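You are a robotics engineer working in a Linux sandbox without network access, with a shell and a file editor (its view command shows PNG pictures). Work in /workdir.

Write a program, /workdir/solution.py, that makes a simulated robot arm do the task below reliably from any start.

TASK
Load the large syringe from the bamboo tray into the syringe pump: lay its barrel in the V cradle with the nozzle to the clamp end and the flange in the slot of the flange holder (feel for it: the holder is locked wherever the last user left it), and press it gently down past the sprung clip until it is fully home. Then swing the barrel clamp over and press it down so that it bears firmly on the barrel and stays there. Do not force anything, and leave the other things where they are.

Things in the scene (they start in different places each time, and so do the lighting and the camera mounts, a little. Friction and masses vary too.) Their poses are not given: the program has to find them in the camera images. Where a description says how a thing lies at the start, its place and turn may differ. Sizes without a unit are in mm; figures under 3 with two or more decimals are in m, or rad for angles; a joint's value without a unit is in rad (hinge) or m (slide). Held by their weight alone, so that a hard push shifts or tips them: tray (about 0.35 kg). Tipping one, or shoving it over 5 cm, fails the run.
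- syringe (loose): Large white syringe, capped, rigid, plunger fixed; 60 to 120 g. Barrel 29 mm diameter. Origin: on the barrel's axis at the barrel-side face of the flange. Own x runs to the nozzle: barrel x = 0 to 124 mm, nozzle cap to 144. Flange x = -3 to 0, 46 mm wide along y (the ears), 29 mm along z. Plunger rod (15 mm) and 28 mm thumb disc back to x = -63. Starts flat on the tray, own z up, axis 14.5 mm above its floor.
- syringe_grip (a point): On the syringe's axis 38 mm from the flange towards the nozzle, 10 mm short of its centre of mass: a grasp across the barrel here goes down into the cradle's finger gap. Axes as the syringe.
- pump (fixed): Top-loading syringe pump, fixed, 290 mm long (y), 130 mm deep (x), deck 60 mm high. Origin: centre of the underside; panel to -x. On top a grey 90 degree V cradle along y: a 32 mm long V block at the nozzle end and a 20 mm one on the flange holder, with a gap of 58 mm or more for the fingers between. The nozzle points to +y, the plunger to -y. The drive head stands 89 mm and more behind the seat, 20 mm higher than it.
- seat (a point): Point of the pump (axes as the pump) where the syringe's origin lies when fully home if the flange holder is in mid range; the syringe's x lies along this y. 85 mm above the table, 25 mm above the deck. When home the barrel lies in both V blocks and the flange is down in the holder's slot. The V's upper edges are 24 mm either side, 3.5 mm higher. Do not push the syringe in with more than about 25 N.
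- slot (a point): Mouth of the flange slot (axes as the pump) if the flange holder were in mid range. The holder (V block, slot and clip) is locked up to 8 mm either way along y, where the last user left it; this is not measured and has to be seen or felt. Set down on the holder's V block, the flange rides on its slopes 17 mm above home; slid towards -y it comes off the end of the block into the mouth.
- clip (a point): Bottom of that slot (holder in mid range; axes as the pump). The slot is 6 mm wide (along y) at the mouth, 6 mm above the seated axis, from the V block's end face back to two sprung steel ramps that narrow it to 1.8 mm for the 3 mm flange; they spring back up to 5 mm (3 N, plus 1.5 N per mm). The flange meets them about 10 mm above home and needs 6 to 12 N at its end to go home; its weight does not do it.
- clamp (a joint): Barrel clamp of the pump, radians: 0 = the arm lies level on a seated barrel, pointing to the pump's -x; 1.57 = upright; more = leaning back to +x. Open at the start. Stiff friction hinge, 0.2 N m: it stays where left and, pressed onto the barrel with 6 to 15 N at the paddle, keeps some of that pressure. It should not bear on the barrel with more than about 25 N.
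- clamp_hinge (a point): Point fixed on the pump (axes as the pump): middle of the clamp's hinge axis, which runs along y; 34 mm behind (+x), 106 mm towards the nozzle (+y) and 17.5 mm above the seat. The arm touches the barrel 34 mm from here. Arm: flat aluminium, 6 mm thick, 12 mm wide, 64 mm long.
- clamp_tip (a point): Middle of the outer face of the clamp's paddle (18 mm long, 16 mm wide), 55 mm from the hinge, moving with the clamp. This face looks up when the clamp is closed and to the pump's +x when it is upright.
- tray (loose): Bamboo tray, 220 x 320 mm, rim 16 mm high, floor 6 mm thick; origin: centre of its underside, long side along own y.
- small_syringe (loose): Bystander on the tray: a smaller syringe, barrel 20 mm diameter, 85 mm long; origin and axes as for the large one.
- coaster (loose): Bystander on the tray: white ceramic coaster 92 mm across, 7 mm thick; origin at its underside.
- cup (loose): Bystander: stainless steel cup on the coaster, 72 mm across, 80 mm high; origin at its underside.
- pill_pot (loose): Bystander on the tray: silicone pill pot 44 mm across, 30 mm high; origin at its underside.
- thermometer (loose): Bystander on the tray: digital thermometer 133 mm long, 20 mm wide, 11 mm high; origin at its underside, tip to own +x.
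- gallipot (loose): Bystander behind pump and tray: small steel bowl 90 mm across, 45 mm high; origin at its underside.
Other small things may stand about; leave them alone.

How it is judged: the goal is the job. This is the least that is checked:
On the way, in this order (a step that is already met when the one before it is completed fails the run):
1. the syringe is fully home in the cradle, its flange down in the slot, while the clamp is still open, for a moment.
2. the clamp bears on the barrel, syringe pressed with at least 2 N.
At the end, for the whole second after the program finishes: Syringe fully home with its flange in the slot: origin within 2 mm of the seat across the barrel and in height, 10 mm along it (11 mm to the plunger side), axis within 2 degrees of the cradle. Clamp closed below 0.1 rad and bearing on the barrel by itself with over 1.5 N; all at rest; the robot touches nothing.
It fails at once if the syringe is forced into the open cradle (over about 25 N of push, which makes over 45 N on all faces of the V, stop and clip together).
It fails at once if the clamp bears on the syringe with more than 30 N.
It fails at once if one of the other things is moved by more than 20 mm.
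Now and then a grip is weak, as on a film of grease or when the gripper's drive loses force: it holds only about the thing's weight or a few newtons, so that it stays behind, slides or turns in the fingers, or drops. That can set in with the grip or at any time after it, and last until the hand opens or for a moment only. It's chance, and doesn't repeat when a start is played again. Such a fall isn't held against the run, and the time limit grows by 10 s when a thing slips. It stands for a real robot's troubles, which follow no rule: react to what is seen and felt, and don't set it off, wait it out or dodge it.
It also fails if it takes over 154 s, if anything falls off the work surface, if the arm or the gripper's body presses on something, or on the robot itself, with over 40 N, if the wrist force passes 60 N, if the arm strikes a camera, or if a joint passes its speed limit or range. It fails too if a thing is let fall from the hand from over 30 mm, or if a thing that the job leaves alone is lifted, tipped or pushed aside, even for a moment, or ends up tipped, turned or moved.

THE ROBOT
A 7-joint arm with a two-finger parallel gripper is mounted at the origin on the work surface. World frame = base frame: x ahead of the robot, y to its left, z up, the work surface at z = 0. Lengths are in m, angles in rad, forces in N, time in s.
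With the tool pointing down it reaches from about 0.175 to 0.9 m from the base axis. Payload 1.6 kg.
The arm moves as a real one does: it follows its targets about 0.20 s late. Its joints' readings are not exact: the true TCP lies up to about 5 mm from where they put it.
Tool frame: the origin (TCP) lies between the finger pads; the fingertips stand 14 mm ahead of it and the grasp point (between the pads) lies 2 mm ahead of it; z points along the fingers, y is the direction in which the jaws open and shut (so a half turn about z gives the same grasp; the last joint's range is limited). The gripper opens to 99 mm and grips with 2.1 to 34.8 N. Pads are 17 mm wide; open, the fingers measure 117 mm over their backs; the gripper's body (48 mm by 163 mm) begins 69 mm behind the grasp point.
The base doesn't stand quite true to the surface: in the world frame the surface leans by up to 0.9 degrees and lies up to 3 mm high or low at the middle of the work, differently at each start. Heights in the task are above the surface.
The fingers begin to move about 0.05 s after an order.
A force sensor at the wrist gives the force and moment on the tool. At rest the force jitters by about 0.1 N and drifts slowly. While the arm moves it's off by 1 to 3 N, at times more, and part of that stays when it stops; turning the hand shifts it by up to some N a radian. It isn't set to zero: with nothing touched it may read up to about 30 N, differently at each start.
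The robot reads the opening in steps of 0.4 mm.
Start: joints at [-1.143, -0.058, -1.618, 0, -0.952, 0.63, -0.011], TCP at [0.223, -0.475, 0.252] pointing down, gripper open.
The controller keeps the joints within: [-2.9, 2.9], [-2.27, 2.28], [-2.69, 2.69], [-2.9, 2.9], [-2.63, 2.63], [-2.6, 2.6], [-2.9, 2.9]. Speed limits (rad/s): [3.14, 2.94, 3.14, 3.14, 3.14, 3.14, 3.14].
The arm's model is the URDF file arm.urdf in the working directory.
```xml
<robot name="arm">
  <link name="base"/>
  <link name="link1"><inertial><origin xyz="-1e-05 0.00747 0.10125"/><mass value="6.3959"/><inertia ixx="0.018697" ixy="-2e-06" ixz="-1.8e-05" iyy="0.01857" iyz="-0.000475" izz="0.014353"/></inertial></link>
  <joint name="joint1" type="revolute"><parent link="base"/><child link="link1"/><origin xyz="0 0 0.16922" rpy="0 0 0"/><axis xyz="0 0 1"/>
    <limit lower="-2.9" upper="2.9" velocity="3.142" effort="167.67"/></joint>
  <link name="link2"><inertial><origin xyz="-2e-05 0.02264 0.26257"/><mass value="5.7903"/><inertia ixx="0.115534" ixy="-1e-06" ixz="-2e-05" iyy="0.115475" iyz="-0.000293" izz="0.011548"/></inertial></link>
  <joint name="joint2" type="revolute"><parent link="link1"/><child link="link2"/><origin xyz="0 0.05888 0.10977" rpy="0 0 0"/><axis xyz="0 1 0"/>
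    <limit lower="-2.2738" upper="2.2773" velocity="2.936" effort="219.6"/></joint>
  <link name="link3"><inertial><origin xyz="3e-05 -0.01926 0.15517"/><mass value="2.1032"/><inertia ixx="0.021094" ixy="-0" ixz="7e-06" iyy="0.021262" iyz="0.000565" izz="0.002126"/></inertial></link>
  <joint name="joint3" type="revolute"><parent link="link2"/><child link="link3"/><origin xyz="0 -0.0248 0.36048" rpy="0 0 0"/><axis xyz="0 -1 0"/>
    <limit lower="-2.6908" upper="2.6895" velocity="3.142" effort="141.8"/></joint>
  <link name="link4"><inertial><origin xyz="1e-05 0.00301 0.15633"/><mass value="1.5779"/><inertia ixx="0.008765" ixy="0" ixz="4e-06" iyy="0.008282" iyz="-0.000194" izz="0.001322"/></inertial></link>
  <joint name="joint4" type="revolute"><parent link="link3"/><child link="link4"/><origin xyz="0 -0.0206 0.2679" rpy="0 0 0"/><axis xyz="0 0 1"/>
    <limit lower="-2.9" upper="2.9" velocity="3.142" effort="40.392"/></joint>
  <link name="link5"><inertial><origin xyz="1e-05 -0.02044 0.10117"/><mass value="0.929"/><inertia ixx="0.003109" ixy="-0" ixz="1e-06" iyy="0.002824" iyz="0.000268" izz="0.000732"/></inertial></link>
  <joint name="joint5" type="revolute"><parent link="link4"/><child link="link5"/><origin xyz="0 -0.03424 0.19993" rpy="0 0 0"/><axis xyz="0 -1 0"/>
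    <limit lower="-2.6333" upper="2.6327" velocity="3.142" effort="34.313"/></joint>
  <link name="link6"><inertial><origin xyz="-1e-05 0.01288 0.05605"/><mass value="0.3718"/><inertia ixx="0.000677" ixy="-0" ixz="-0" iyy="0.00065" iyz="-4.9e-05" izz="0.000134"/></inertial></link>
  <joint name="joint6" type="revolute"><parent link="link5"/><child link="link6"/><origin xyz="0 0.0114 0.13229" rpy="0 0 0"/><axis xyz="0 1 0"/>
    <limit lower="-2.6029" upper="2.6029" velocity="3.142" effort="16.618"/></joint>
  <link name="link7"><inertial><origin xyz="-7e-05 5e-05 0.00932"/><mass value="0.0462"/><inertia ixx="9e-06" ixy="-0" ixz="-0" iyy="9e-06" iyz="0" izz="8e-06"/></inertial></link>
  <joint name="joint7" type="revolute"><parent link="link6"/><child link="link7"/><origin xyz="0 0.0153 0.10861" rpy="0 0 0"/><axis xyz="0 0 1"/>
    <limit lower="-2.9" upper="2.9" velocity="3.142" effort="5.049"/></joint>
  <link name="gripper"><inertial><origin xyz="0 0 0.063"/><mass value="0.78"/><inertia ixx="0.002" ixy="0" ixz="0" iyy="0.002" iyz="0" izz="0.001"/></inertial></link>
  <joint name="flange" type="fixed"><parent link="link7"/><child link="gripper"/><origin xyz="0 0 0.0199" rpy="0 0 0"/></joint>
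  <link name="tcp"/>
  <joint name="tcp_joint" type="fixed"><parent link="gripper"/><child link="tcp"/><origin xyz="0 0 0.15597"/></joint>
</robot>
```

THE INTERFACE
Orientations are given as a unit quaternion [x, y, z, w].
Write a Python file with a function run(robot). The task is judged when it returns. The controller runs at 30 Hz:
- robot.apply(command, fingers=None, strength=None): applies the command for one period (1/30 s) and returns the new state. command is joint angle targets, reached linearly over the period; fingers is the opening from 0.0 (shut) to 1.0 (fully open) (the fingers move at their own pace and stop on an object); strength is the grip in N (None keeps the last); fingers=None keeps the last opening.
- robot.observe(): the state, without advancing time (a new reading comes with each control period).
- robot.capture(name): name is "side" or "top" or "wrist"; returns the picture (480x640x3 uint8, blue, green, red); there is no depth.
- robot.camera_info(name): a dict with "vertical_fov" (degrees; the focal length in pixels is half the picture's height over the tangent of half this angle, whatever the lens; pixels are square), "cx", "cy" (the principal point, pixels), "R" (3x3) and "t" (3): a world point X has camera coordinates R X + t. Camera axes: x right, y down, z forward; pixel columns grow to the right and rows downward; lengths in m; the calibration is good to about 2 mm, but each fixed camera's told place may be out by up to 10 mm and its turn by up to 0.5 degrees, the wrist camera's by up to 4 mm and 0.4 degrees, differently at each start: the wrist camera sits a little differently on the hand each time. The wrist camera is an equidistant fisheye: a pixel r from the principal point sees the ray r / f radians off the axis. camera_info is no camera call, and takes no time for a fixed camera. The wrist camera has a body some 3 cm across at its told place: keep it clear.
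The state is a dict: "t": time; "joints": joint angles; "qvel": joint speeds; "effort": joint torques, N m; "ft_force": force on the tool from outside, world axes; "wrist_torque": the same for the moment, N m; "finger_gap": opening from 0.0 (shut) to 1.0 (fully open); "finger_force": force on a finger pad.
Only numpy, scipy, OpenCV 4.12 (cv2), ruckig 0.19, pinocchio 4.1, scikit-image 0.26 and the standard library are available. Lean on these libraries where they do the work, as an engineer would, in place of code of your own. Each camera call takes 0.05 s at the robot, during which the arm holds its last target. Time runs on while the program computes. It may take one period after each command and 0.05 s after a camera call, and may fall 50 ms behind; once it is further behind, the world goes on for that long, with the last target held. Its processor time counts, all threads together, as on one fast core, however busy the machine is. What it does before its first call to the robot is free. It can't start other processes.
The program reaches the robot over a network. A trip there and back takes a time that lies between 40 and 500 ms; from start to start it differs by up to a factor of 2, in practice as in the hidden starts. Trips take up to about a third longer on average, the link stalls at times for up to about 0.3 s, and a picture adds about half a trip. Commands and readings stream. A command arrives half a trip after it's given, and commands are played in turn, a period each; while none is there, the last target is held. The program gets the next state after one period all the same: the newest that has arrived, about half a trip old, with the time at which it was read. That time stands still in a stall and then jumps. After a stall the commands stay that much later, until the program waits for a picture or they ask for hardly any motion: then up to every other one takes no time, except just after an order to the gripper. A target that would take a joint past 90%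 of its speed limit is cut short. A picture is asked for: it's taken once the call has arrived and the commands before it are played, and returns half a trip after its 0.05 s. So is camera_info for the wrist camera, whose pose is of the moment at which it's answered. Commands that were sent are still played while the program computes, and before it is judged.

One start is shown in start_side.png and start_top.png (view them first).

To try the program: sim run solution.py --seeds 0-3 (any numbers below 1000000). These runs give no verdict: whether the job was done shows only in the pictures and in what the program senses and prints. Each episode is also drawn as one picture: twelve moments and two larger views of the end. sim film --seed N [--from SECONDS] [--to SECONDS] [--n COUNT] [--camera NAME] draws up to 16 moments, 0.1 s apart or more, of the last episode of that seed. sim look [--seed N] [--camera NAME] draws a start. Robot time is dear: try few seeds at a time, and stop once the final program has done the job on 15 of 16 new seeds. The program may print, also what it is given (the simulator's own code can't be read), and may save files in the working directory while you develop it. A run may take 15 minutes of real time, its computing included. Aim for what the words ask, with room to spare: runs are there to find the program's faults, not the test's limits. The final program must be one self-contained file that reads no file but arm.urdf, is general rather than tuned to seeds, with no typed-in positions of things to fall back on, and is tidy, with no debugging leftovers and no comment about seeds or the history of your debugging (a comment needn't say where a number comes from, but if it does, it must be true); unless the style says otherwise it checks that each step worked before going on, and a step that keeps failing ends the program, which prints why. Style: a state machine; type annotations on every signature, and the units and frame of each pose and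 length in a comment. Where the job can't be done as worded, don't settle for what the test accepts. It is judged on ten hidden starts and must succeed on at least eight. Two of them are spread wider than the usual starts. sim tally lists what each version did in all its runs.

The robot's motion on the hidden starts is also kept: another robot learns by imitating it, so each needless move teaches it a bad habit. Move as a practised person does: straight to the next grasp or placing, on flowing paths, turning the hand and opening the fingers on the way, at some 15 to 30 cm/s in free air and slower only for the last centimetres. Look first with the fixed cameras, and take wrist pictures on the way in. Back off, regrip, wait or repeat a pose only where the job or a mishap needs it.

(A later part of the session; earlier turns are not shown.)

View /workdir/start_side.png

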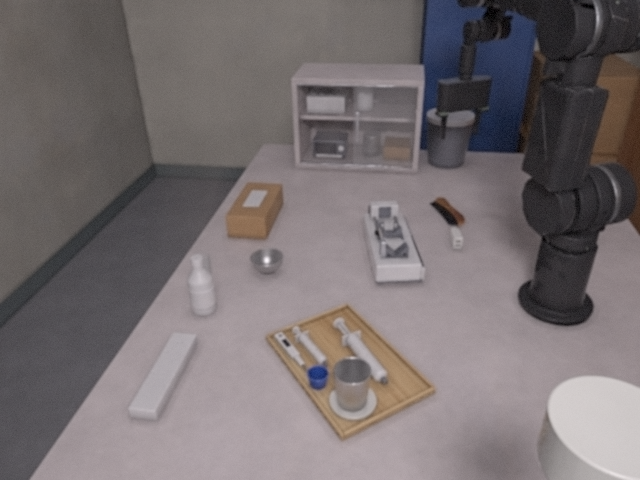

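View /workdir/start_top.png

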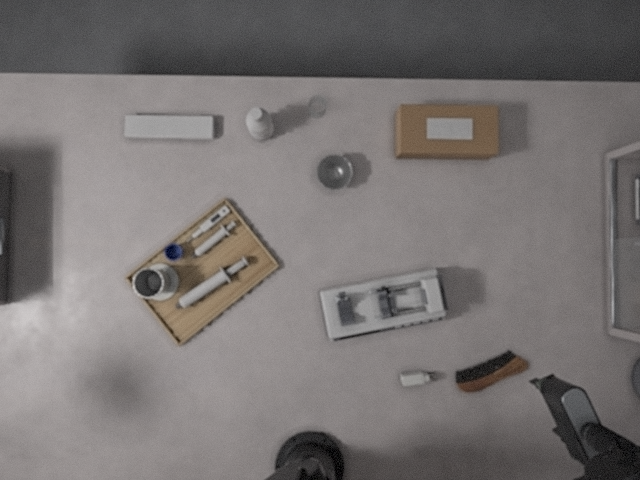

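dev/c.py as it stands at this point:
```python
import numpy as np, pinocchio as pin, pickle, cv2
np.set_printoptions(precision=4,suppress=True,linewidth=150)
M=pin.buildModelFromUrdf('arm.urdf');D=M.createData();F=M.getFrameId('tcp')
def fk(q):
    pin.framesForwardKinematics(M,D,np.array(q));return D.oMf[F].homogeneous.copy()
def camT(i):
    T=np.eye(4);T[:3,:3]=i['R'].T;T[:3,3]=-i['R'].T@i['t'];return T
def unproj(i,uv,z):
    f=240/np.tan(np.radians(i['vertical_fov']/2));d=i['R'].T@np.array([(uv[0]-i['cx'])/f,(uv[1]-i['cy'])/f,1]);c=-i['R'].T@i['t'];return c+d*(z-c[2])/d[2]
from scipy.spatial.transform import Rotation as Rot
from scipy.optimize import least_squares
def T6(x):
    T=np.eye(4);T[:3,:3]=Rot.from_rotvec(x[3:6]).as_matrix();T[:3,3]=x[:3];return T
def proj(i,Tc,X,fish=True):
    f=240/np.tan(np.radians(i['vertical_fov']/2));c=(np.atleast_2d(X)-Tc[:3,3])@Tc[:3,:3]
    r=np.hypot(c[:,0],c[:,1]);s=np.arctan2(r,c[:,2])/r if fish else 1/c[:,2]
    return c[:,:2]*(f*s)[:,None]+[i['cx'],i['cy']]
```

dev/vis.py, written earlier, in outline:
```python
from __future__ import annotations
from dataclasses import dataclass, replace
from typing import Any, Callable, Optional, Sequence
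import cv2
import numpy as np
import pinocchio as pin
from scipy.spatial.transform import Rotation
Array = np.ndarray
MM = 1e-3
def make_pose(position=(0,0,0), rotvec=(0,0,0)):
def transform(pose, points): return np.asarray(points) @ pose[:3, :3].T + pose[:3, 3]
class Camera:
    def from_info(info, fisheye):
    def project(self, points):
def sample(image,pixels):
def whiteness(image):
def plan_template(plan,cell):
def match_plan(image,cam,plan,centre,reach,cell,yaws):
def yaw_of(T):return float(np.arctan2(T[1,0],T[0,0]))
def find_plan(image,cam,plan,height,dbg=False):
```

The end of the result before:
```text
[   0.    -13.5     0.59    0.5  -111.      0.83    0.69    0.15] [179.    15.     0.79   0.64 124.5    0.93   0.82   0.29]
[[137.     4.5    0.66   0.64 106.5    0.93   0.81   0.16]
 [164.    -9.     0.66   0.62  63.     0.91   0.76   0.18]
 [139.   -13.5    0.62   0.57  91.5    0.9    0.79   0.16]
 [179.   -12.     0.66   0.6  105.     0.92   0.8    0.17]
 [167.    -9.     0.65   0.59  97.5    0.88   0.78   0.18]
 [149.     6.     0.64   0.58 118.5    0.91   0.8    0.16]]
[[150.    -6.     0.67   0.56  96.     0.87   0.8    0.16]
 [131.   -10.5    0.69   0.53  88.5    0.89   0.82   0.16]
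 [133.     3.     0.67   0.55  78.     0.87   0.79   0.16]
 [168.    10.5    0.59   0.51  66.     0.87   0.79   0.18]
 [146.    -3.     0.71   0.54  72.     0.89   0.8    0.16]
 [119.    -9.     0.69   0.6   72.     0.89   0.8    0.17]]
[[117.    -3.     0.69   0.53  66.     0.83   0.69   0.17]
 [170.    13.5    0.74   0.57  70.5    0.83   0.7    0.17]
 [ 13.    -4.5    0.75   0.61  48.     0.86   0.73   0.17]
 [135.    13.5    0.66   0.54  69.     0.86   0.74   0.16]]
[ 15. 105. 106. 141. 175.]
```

```bash
cd /workdir; python - <<'E'
import sys;sys.path.insert(0,'dev')
from c import *
o,l=pickle.load(open('data/p1.pkl','rb'))
def z(im,x,y,w,h,s=4):
    im=im[y:y+h,x:x+w];im=(255*(im/255.)**.75).astype('u1');return cv2.resize(im,None,fx=s,fy=s,interpolation=cv2.INTER_CUBIC)
# mean finger picture, each start aligned to the mean position
ims=[pickle.load(open(f'data/s{s}.pkl','rb'))['wrist'] for s in range(16)]
out=[]
for (x,y) in [(195,285),(450,285)]:
    g=[np.minimum(i.mean(2),90).astype('f4') for i in ims];t=g[3][y:y+90,x:x+75];sh=[]
    for a in g:
        r=cv2.matchTemplate(cv2.resize(a[y-15:y+105,x-15:x+90],None,fx=4,fy=4),cv2.resize(t,None,fx=4,fy=4),cv2.TM_CCOEFF_NORMED);sh.append(np.array(cv2.minMaxLoc(r)[3])/4-15)
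    sh=np.array(sh);print(sh.T,sh.std(0));sh-=sh.mean(0)
    m=np.mean([cv2.warpAffine(i,np.array([[1,0,-s[0]],[0,1,-s[1]]]),(640,480)) for i,s in zip(ims,sh)],0)
    out.append(z(m,x-10,y-5,100,120,5))
cv2.imwrite('dev/m.png',np.hstack([z(o[1]['im'],300,90,110,300),np.vstack(out)]))
E
```

View /workdir/dev/m.png

```text
[[  3.5   -6.     2.5    0.     2.     3.     2.25  -2.75  -3.25   4.    -4.25   4.5   -1.75   4.75   3.   -10.  ]
 [  5.     2.5    4.     0.    -7.   -10.25   2.5   -0.25   0.75  -0.25   1.     3.    -1.5    0.25   3.    -0.25]] [4.1794 3.7851]
[[  0.75  -7.5   -2.5    0.    -5.    -0.25   3.5   -3.    -4.25   2.75 -10.25  -2.25   0.5    4.     0.    -7.  ]
 [  3.75   2.     4.25   0.    -7.25  -9.5    2.     0.     2.25  -0.5    0.     3.75  -1.5    1.25   2.25   0.25]] [3.9705 3.6288]
```

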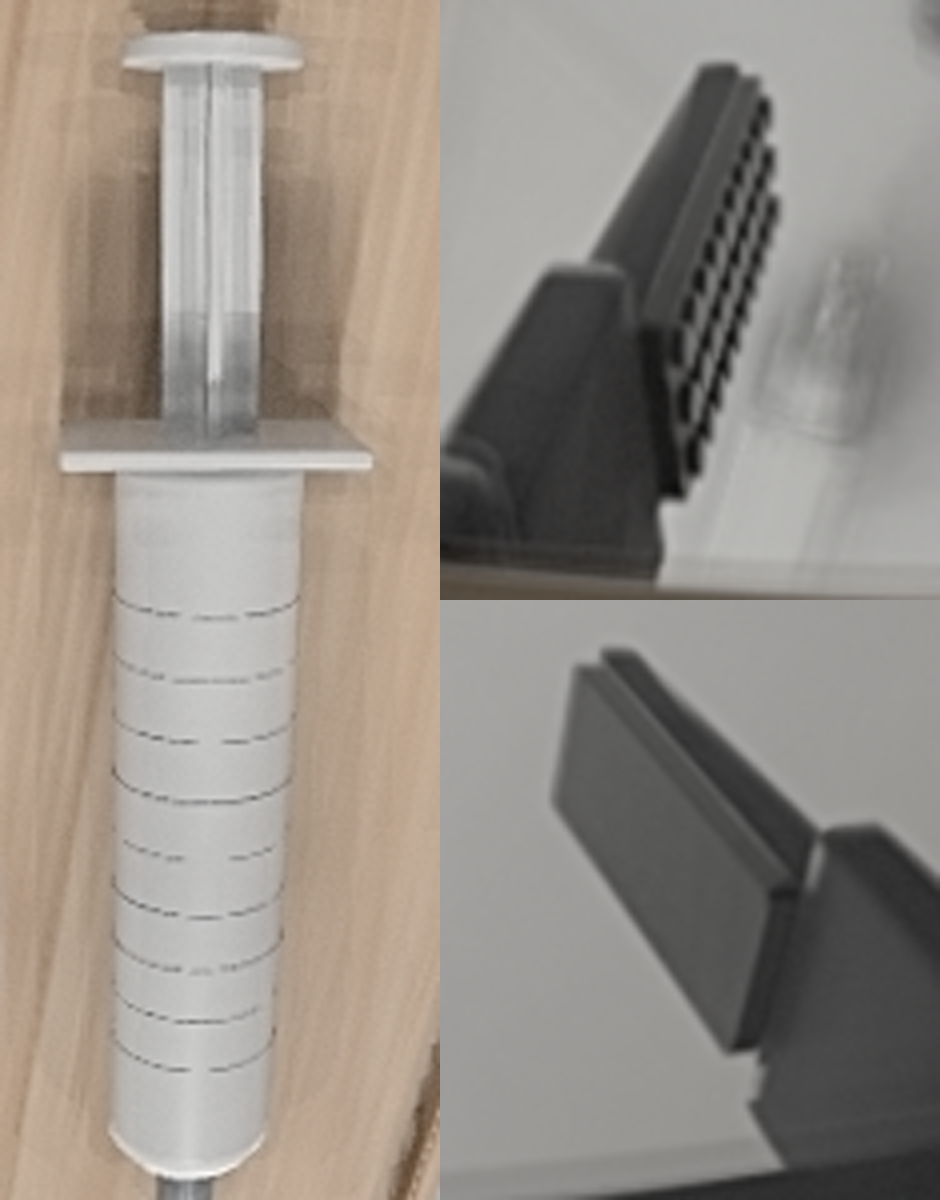

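```bash
cd /workdir; python - <<'E'
import sys;sys.path.insert(0,'dev')
from c import *
d=pickle.load(open('data/s0.pkl','rb'));i=d['wrist_info'];H=np.linalg.inv(fk(d['s']['joints']))@camT(i);f=240/np.tan(np.radians(i['vertical_fov']/2))
def bp(X,Y,ax,val):
    u=np.array([185+(X-440+.5)/5-.5,280+(Y+.5)/5-.5]) if Y<600 else np.array([440+(X-440+.5)/5-.5,280+(Y-600+.5)/5-.5])
    u=(u-[i['cx'],i['cy']])/f;r=np.linalg.norm(u);v=H[:3,:3]@np.r_[u/r*np.sin(r),np.cos(r)];return ((H[:3,3]+v*(val/1e3-H[ax,3])/v[ax])*1e3).round(1)
for a in [(702,65,0,-7.5),(738,64,0,-7.5),(690,80,0,-7.5),(592,255,0,-7.5),(552,264,0,-12),(612,262,0,-12),(541,277,0,-12),(447,425,0,-12),(778,235,0,7.5),(700,470,0,7.5),(575,670,2,14),(552,800,2,14),(552,802,0,7.5),(727,1050,0,7.5),(606,649,0,-7.5),(632,650,0,-7.5),(665,695,0,-7.5),(812,826,0,-7.5),(826,830,0,-12),(876,824,0,-12),(884,828,0,-12),(938,880,0,-12)]:print(a,bp(*a))
E
cat >> dev/vis.py <<'E'

STEP,EITHER,LINE=0,1,2
@dataclass(frozen=True)
class Outline:
    points: Array
    along: Array
    kind: Array
    slides: Array
    tag: Array
    def where(self,keep): return Outline(self.points[keep],self.along[keep],self.kind[keep],self.slides[keep],self.tag[keep])
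def outline_of(edges,spacing=2.5):
    rows=[]
    for k,(kind,slides,corners) in enumerate(edges):
        corners=np.asarray(corners,float)
        for a,b in zip(corners,corners[1:]):
            length=np.linalg.norm(b-a);n=max(1,int(length/spacing))
            for u in (np.arange(n)+1)/(n+1): rows.append([*(a+u*(b-a))*MM,*(b-a)/length,kind,slides,k])
    t=np.array(rows)
    return Outline(t[:,:3],t[:,3:6],t[:,6],t[:,7],t[:,8])
def place(pose,o,x):
    return transform(pose@make_pose(x[:3],x[3:6]),o.points+np.outer(o.slides,[0,x[6],0]))
def linearise(cam,pose,o,x):
    pts=place(pose,o,x);px=cam.project(pts)
    t=cam.project(pts+1e-4*o.along@(pose[:3,:3]@pin.exp3(x[3:6])).T)-px
    n=np.c_[t[:,1],-t[:,0]]/np.linalg.norm(t,axis=1)[:,None]
    J=np.dstack([(cam.project(place(pose,o,x+d))-px)/1e-5 for d in 1e-5*np.eye(7)])
    return px,n,J
def hidden(points,eye,pose,boxes):
    back=inv(pose);e=transform(back,eye)/MM;d=transform(back,points)/MM-e+1e-9
    out=np.zeros(len(points),bool)
    for b in np.reshape(boxes,(-1,3,2)):
        t=(b.T[:,None,:]-e)/d
        near,far=t.min(0).max(1),t.max(0).min(1)
        out|=(near<far)&(near<1)&(far>0)
    return out
def hand_boxes(gap):
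    h=gap/MM/2;boxes=[(-28,28,-85,85,-140,-63)]
    for s in(-1,1):
        for w,a,b,z0,z1 in[(10,-2,11,-14,16),(15,-2,17,-65,-10),(22,-2,42,-65,-36)]:
            boxes.append((-w,w,*sorted((s*(h+a),s*(h+b))),z0,z1))
    return boxes
SYR_BOXES=[(0,126,-15.5,15.5,-12,12),(124,146,-6,6,-6,6),(-5,2,-25,25,-16,16),(-62,0,-9,9,-9,9),(-65,-58,-15.5,15.5,-14,14)]
def visible(cam,pose,o,x,blockers):
    pts=place(pose,o,x);px=cam.project(pts)
    keep=np.all((px>6)&(px<[634,474]),axis=1)
    for p,b in blockers:keep&=~hidden(pts,cam.pose[:3,3],p,b)
    return o.where(keep)
def search(grey,cam,pose,o,x,grid,blur,keep=1):
    o=o.where(o.kind!=LINE);o=o.where(slice(None,None,max(1,len(o.kind)//90)))
    g=cv2.GaussianBlur(grey,(0,0),blur);gx,gy=(cv2.Sobel(g,-1,*d,scale=blur/8) for d in((1,0),(0,1)))
    field=cv2.merge([gx,gy])/np.sqrt(gx*gx+gy*gy+5.**2)[...,None]
    px,n,J=linearise(cam,pose,o,x)
    steps=np.zeros((int(np.prod([len(v) for v in grid.values()])),7))
    steps[:,list(grid)]=np.stack(np.meshgrid(*grid.values()),-1).reshape(-1,len(grid))
    r=np.einsum('knc,nc->kn',sample(field,px+(steps@J.reshape(-1,7).T).reshape(len(steps),-1,2)),n.astype('f4'))
    score=(np.where(o.kind==EITHER,.7*r*r,r*np.abs(r))).mean(1)
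    out=[]
    for _ in range(keep):
        k=score.argmax();out.append(x+steps[k])
        score[np.abs((steps-steps[k])@J[::8].reshape(-1,7).T).max(1)<3*blur]=-1
    return out
def refine(grey,cam,pose,o,x,spread,reaches=(6,4,3,2,2),dbg=None):
    x=x.copy()
    for reach in reaches:
        px,n,J=linearise(cam,pose,o,x);J=np.einsum('nc,ncp->np',n,J)
        s=np.arange(-reach-2,reach+2.1,.5);t=np.c_[-n[:,1],n[:,0]]
        prof=np.mean([sample(grey,(px+k*t)[:,None]+s[:,None]*n[:,None]) for k in(-2,-1,0,1,2)],0)
        step=prof[:,5:-1]-prof[:,1:-5];line=(prof[:,6:]+prof[:,:-6])/2-prof[:,3:-3];s=s[3:-3]
        kind=o.kind[:,None];r=np.where(kind==STEP,step,np.where(kind==EITHER,np.abs(step),line))
        a,b,c=r[:,:-2],r[:,1:-1],r[:,2:];s=s[1:-1]
        merit=np.where((b>=a)&(b>c),b,0)*np.exp(-.5*(s/reach)**2)
        i=np.arange(len(px));k=merit.argmax(1);a,b,c=a[i,k],b[i,k],c[i,k]
        off=s[k]+.25*np.clip((a-c)/np.minimum(a-2*b+c,-1e-6),-1,1)
        strength=np.clip((merit[i,k]-3)/8,0,1);dx=np.zeros(7)
        for scale in (reach,reach/2,reach/3,reach/3):
            w=strength/(1+((off-J@dx)/scale)**2)**2
            A=J.T@(w[:,None]*J)+np.diag(spread**-2.)
            dx=np.linalg.solve(A,J.T@(w*off)-x/spread**2)
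        x+=dx
    res=off-J@dx
    if dbg is not None:dbg.update(px=px,n=n,off=off,res=res,strength=strength,o=o,sd=np.sqrt(np.diag(np.linalg.inv(A))))
    return x,float(np.mean(strength*(np.abs(res)<1)))
def draw(im,d,s=3):
    out=cv2.resize(im,None,fx=s,fy=s,interpolation=cv2.INTER_CUBIC)
    for p,r,w in zip(d['px'],d['res'],d['strength']):cv2.circle(out,tuple(((p+.5)*s-.5).round().astype(int)),2,(255,0,0) if w<.3 else (0,255,0) if abs(r)<1 else (0,0,255),-1)
    return out

def rod(cx,eye,y0,y1,cz,r):
    d=np.array([eye[0]-cx,eye[2]-cz]);d/=np.linalg.norm(d);a=r*np.array([d[1],-d[0]])
    return [(STEP,0,[(cx+a[0],y1,cz+a[1]),(cx+a[0],y0,cz+a[1])]),(STEP,0,[(cx-a[0],y0,cz-a[1]),(cx-a[0],y1,cz-a[1])])]
PD=dict(W=31.,rodx=30.,rodz=-17.,rodr=4.,basey=-15.6,basez=-17.3,flatz=-10.5,platey=-92.,platez=15.,platew=17.,scrx=-59.,scrz=-28.,scro=-66.,scroz=-50.,endy=-132.,endz=15.,nbz=-25.,nbw=31.,hl=20.,posty=-14.5,postz=9.5)
def pump_outline(eye,D=PD):
    g=type('D',(),D);W=g.W;e=eye/MM;f=20.5+g.flatz
    E=[(STEP,0,[(g.nbw,86,g.nbz),(-g.nbw,86,g.nbz)]),
       (STEP,0,[(-W,118,3.5),(-24,118,3.5),(-2,118,-18.5)]),(STEP,0,[(2,118,-18.5),(24,118,3.5)]),
       (STEP,0,[(-W,86,3.5),(-W,118,3.5)]),
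       (EITHER,0,[(-W,86,3.5),(-24,86,3.5),(-2,86,-18.5)]),(EITHER,0,[(2,86,-18.5),(24,86,3.5),(W,86,3.5)]),
       (STEP,1,[(-24,g.hl,3.5),(-f,g.hl,g.flatz),(f,g.hl,g.flatz),(24,g.hl,3.5),(W,g.hl,3.5)]),
       (STEP,1,[(-W,0,3.5),(-24,0,3.5),(-f,0,g.flatz),(f,0,g.flatz),(24,0,3.5),(W,0,3.5)]),
       (STEP,1,[(24,g.basey,g.basez),(-24,g.basey,g.basez)]),
       (EITHER,1,[(24,1,3.5),(24,20,3.5)]),(EITHER,1,[(-24,1,3.5),(-24,20,3.5)]),
       (EITHER,0,[(24,86,3.5),(24,118,3.5)]),(EITHER,0,[(-24,86,3.5),(-24,118,3.5)]),
       *rod(g.rodx,e,-85,-30,g.rodz,g.rodr),*rod(-g.rodx,e,-85,-30,g.rodz,g.rodr),
       (STEP,0,[(g.platew,g.platey,g.platez),(-g.platew,g.platey,g.platez)]),
       (STEP,0,[(g.scrx,110,g.scrz),(g.scrx,30,g.scrz)]),
       (STEP,0,[(34,g.endy,g.endz),(-34,g.endy,g.endz)]),
       ]
    return outline_of(E)
def arc(x,r,a0,a1,n=8):
    a=np.linspace(a0,a1,n+1);return np.c_[np.full_like(a,x),r*np.sin(a),r*np.cos(a)]
SD=dict(r=14.5,ring0=20.,pitch=10.,disc=-63.,discf=-60.,discr=14.,rodw=7.5,end=120.,fw=23.,fh=14.5,fb=-3.)
def syringe_outline(eye,side=STEP,D=SD):
    g=type('D',(),D);e=eye/MM;a=np.arctan2(e[1],e[2]);h=np.arccos(g.r/np.hypot(e[1],e[2]))
    def gen(a,x0,x1):return [(x,g.r*np.sin(a),g.r*np.cos(a)) for x in(x0,x1)]
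    w,z,b=g.fw,g.fh,g.fb
    E=[(side,0,gen(a+h,118,8)),(side,0,gen(a-h,8,118)),
       (side,0,[(-10,g.rodw,0.75),(-56,g.rodw,0.75)]),(side,0,[(-56,-g.rodw,0.75),(-10,-g.rodw,0.75)]),
       (side,0,[(0,15,z),(0,w,z),(b,w,z)]),(side,0,[(b,-w,z),(0,-w,z),(0,-15,z)]),
       (EITHER,0,[(b,w,z),(b,-w,z)]),(EITHER,0,[(0,-13,z),(0,13,z)]),
       (side,0,arc(g.discf if e[0]<g.discf else g.discf,g.discr,a-1.2,a+1.2) if e[0]<g.discf else arc(g.disc,g.discr,a+1.2,a-1.2)),
       (side,0,[(b,w,-z),(b,9,-z)] if e[0]<b else [(b,w,z),(b,9,z)]),(side,0,[(b,-9,-z),(b,-w,-z)] if e[0]<b else [(b,-9,z),(b,-w,z)]),
       *[(LINE,0,arc(g.ring0+g.pitch*k,g.r,a-1.1,a+1.1)) for k in range(9)]]
    return outline_of(E)
E
cat > dev/t_fit.py <<'E'
import sys,time;sys.path.insert(0,'dev')
from vis import *;import pickle;from c import fk
o,l=pickle.load(open('data/p1.pkl','rb'));ims=[]
P0=make_pose((.416,.263,.085),(0,0,np.radians(-13.5)))
for v in (3,4,5,6,7,8,9,10,11,12):
    cam=Camera.from_info(o[v]['info'],True);g=cv2.GaussianBlur(o[v]['im'].astype('f4').mean(2),(0,0),.6);t=time.process_time()
    bl=[(fk(o[v]['s']['joints']),hand_boxes(o[v]['s']['finger_gap']*.099))];x=np.zeros(7)
    full=pump_outline(transform(inv(P0),cam.pose[:3,3]));ol=visible(cam,P0,full,x,bl);fixed=ol.where(ol.slides==0)
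    sp=np.array([.02,.02,.006,.012,.012,.1,.01]);r=np.arange(-24,25,2)*MM
    c=[refine(g,cam,P0,fixed,x,sp) for x in search(g,cam,P0,fixed,x,{0:r,1:r,2:[-.005,0,.005],5:np.radians([-4,-2,0,2,4])},3,3)]
    x,q=max(c,key=lambda a:a[1]);ol=visible(cam,P0,full,x,bl)
    x=search(g,cam,P0,ol.where(ol.slides==1),x,{6:np.arange(-9,9.1,.5)*MM},1.5)[0];d={}
    x,q2=refine(g,cam,P0,ol,x,sp,dbg=d);print(v,(x*1e3).round(1),round(q2,2),[round(a[1],2) for a in c],(d['sd']*1e3).round(2),time.process_time()-t)
    ims.append(draw(o[v]['im'],d,2)[:840,380:1020]);o[v]['x']=x
S0=make_pose((.502,-.25,.0205),(0,0,np.radians(97.5)))
for v in (0,1):
    cam=Camera.from_info(o[v]['info'],True);g=cv2.GaussianBlur(whiteness(o[v]['im']),(0,0),.6);x=np.zeros(7)
    bl=[(fk(o[v]['s']['joints']),hand_boxes(o[v]['s']['finger_gap']*.099))];ol=visible(cam,S0,syringe_outline(transform(inv(S0),cam.pose[:3,3])),x,bl)
    x=search(g,cam,S0,ol,x,{0:r,1:r,2:[-.005,0,.005],5:np.radians([-4,-2,0,2,4])},3,3)[0];d={}
    S=S0@make_pose(x[:3],x[3:6]);ol=visible(cam,S0,syringe_outline(transform(inv(S),cam.pose[:3,3])),x,bl)
    x,q=refine(g,cam,S0,ol,x,sp,dbg=d);print((x*1e3).round(1),q,(d['sd']*1e3).round(2));ims.append(draw(o[v]['im'],d,2)[:840,380:1020]);o[v]['x']=x
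pickle.dump(o,open('data/p1x.pkl','wb'))
cv2.imwrite('dev/m.png',np.vstack([np.hstack([ims[i] for i in r]) for r in[(0,1,2),(6,10,11)]]))
E
python dev/t_fit.py
```

View /workdir/dev/m.png

```text
(702, 65, 0, -7.5) [-7.5 56.5 16.4]
(738, 64, 0, -7.5) [-7.5 53.2 16.8]
(690, 80, 0, -7.5) [-7.5 56.9 13.2]
(592, 255, 0, -7.5) [ -7.5  58.2 -17.8]
(552, 264, 0, -12) [-12.   58.4 -26.7]
(612, 262, 0, -12) [-12.   54.2 -26. ]
(541, 277, 0, -12) [-12.   58.7 -28.5]
(447, 425, 0, -12) [-12.   60.  -46.4]
(778, 235, 0, 7.5) [ 7.5 49.7 11.8]
(700, 470, 0, 7.5) [  7.5  50.2 -24.1]
(575, 670, 2, 14) [ -7.  -50.2  14. ]
(552, 800, 2, 14) [  6.9 -50.1  14. ]
(552, 802, 0, 7.5) [  7.5 -50.5  14.6]
(727, 1050, 0, 7.5) [  7.5 -50.8 -27.1]
(606, 649, 0, -7.5) [ -7.5 -54.8  17.4]
(632, 650, 0, -7.5) [ -7.5 -57.4  16.9]
(665, 695, 0, -7.5) [ -7.5 -56.5   6.9]
(812, 826, 0, -7.5) [ -7.5 -59.2 -18.4]
(826, 830, 0, -12) [-12.  -55.  -26.5]
(876, 824, 0, -12) [-12.  -59.8 -26.4]
(884, 828, 0, -12) [-12.  -60.1 -27.1]
(938, 880, 0, -12) [-12.  -60.5 -35.1]
3 [-9.4 -0.9  7.8 -4.9  3.5 31.5  4.4] 0.64 [0.67, 0.67, 0.59] [0.21 0.28 1.29 9.7  7.69 2.95 0.78] 0.36429928999999994
4 [-11.8  -1.4   3.4  -0.1  26.7  -0.4   6. ] 0.76 [0.77, 0.6, 0.51] [0.13 0.18 0.51 5.37 5.35 1.31 0.24] 0.23996114000000013
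5 [ -7.7  -3.6  -0.6  18.3  -1.5 -26.2  -8.8] 0.4 [0.42, 0.46, 0.33] [ 0.21  0.22  0.36  5.64 10.58  2.99  0.27] 0.2723588199999998
6 [-10.9  -2.3   6.9   3.3  20.2  -1.6   6.6] 0.75 [0.78, 0.66, 0.41] [0.13 0.3  0.34 6.17 4.62 1.4  0.32] 0.28393988000000014
7 [-12.8  -2.4   3.5   1.7  28.4  -5.6   6.3] 0.71 [0.75, 0.75, 0.75] [0.39 0.21 1.25 7.16 5.63 3.02 0.43] 0.2842474300000002
8 [-12.   -3.2   5.3  -2.7  -0.8  -8.4   5.9] 0.76 [0.75, 0.74, 0.7] [0.12 0.23 0.35 5.62 8.26 1.66 0.24] 0.26035492000000016
9 [ -9.   -7.8   3.5 -21.2   4.6  21.3   5.3] 0.79 [0.84, 0.84, 0.75] [0.15 0.23 0.34 4.94 5.83 1.83 0.29] 0.2540796300000001
10 [-13.    5.5   9.6   4.6  12.2  42.8   8.1] 0.75 [0.84, 0.84, 0.68] [0.17 0.38 0.47 5.45 4.91 2.03 0.33] 0.25353606000000006
11 [-17.4   0.1  10.8  11.9   5.9 -42.4   6.1] 0.81 [0.85, 0.54, 0.84] [0.13 0.24 0.36 5.93 7.19 1.48 0.25] 0.28432382999999994
12 [-8.6 -3.9  4.4 -5.2 35.6 -7.   5.8] 0.78 [0.8, 0.64, 0.37] [0.12 0.23 0.31 5.53 5.71 1.17 0.25] 0.33142282000000023
[ 1.3  2.   6.5 -0.7 -9.4 -7.4  0. ] 0.6691934931478581 [ 0.28  0.14  1.06 11.88  8.42  1.98 10.  ]
[  0.8   3.9   4.2  -1.3 -17.9  12.6   0. ] 0.6098377049964947 [ 0.28  0.11  0.87 11.64  7.25  1.69 10.  ]
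```

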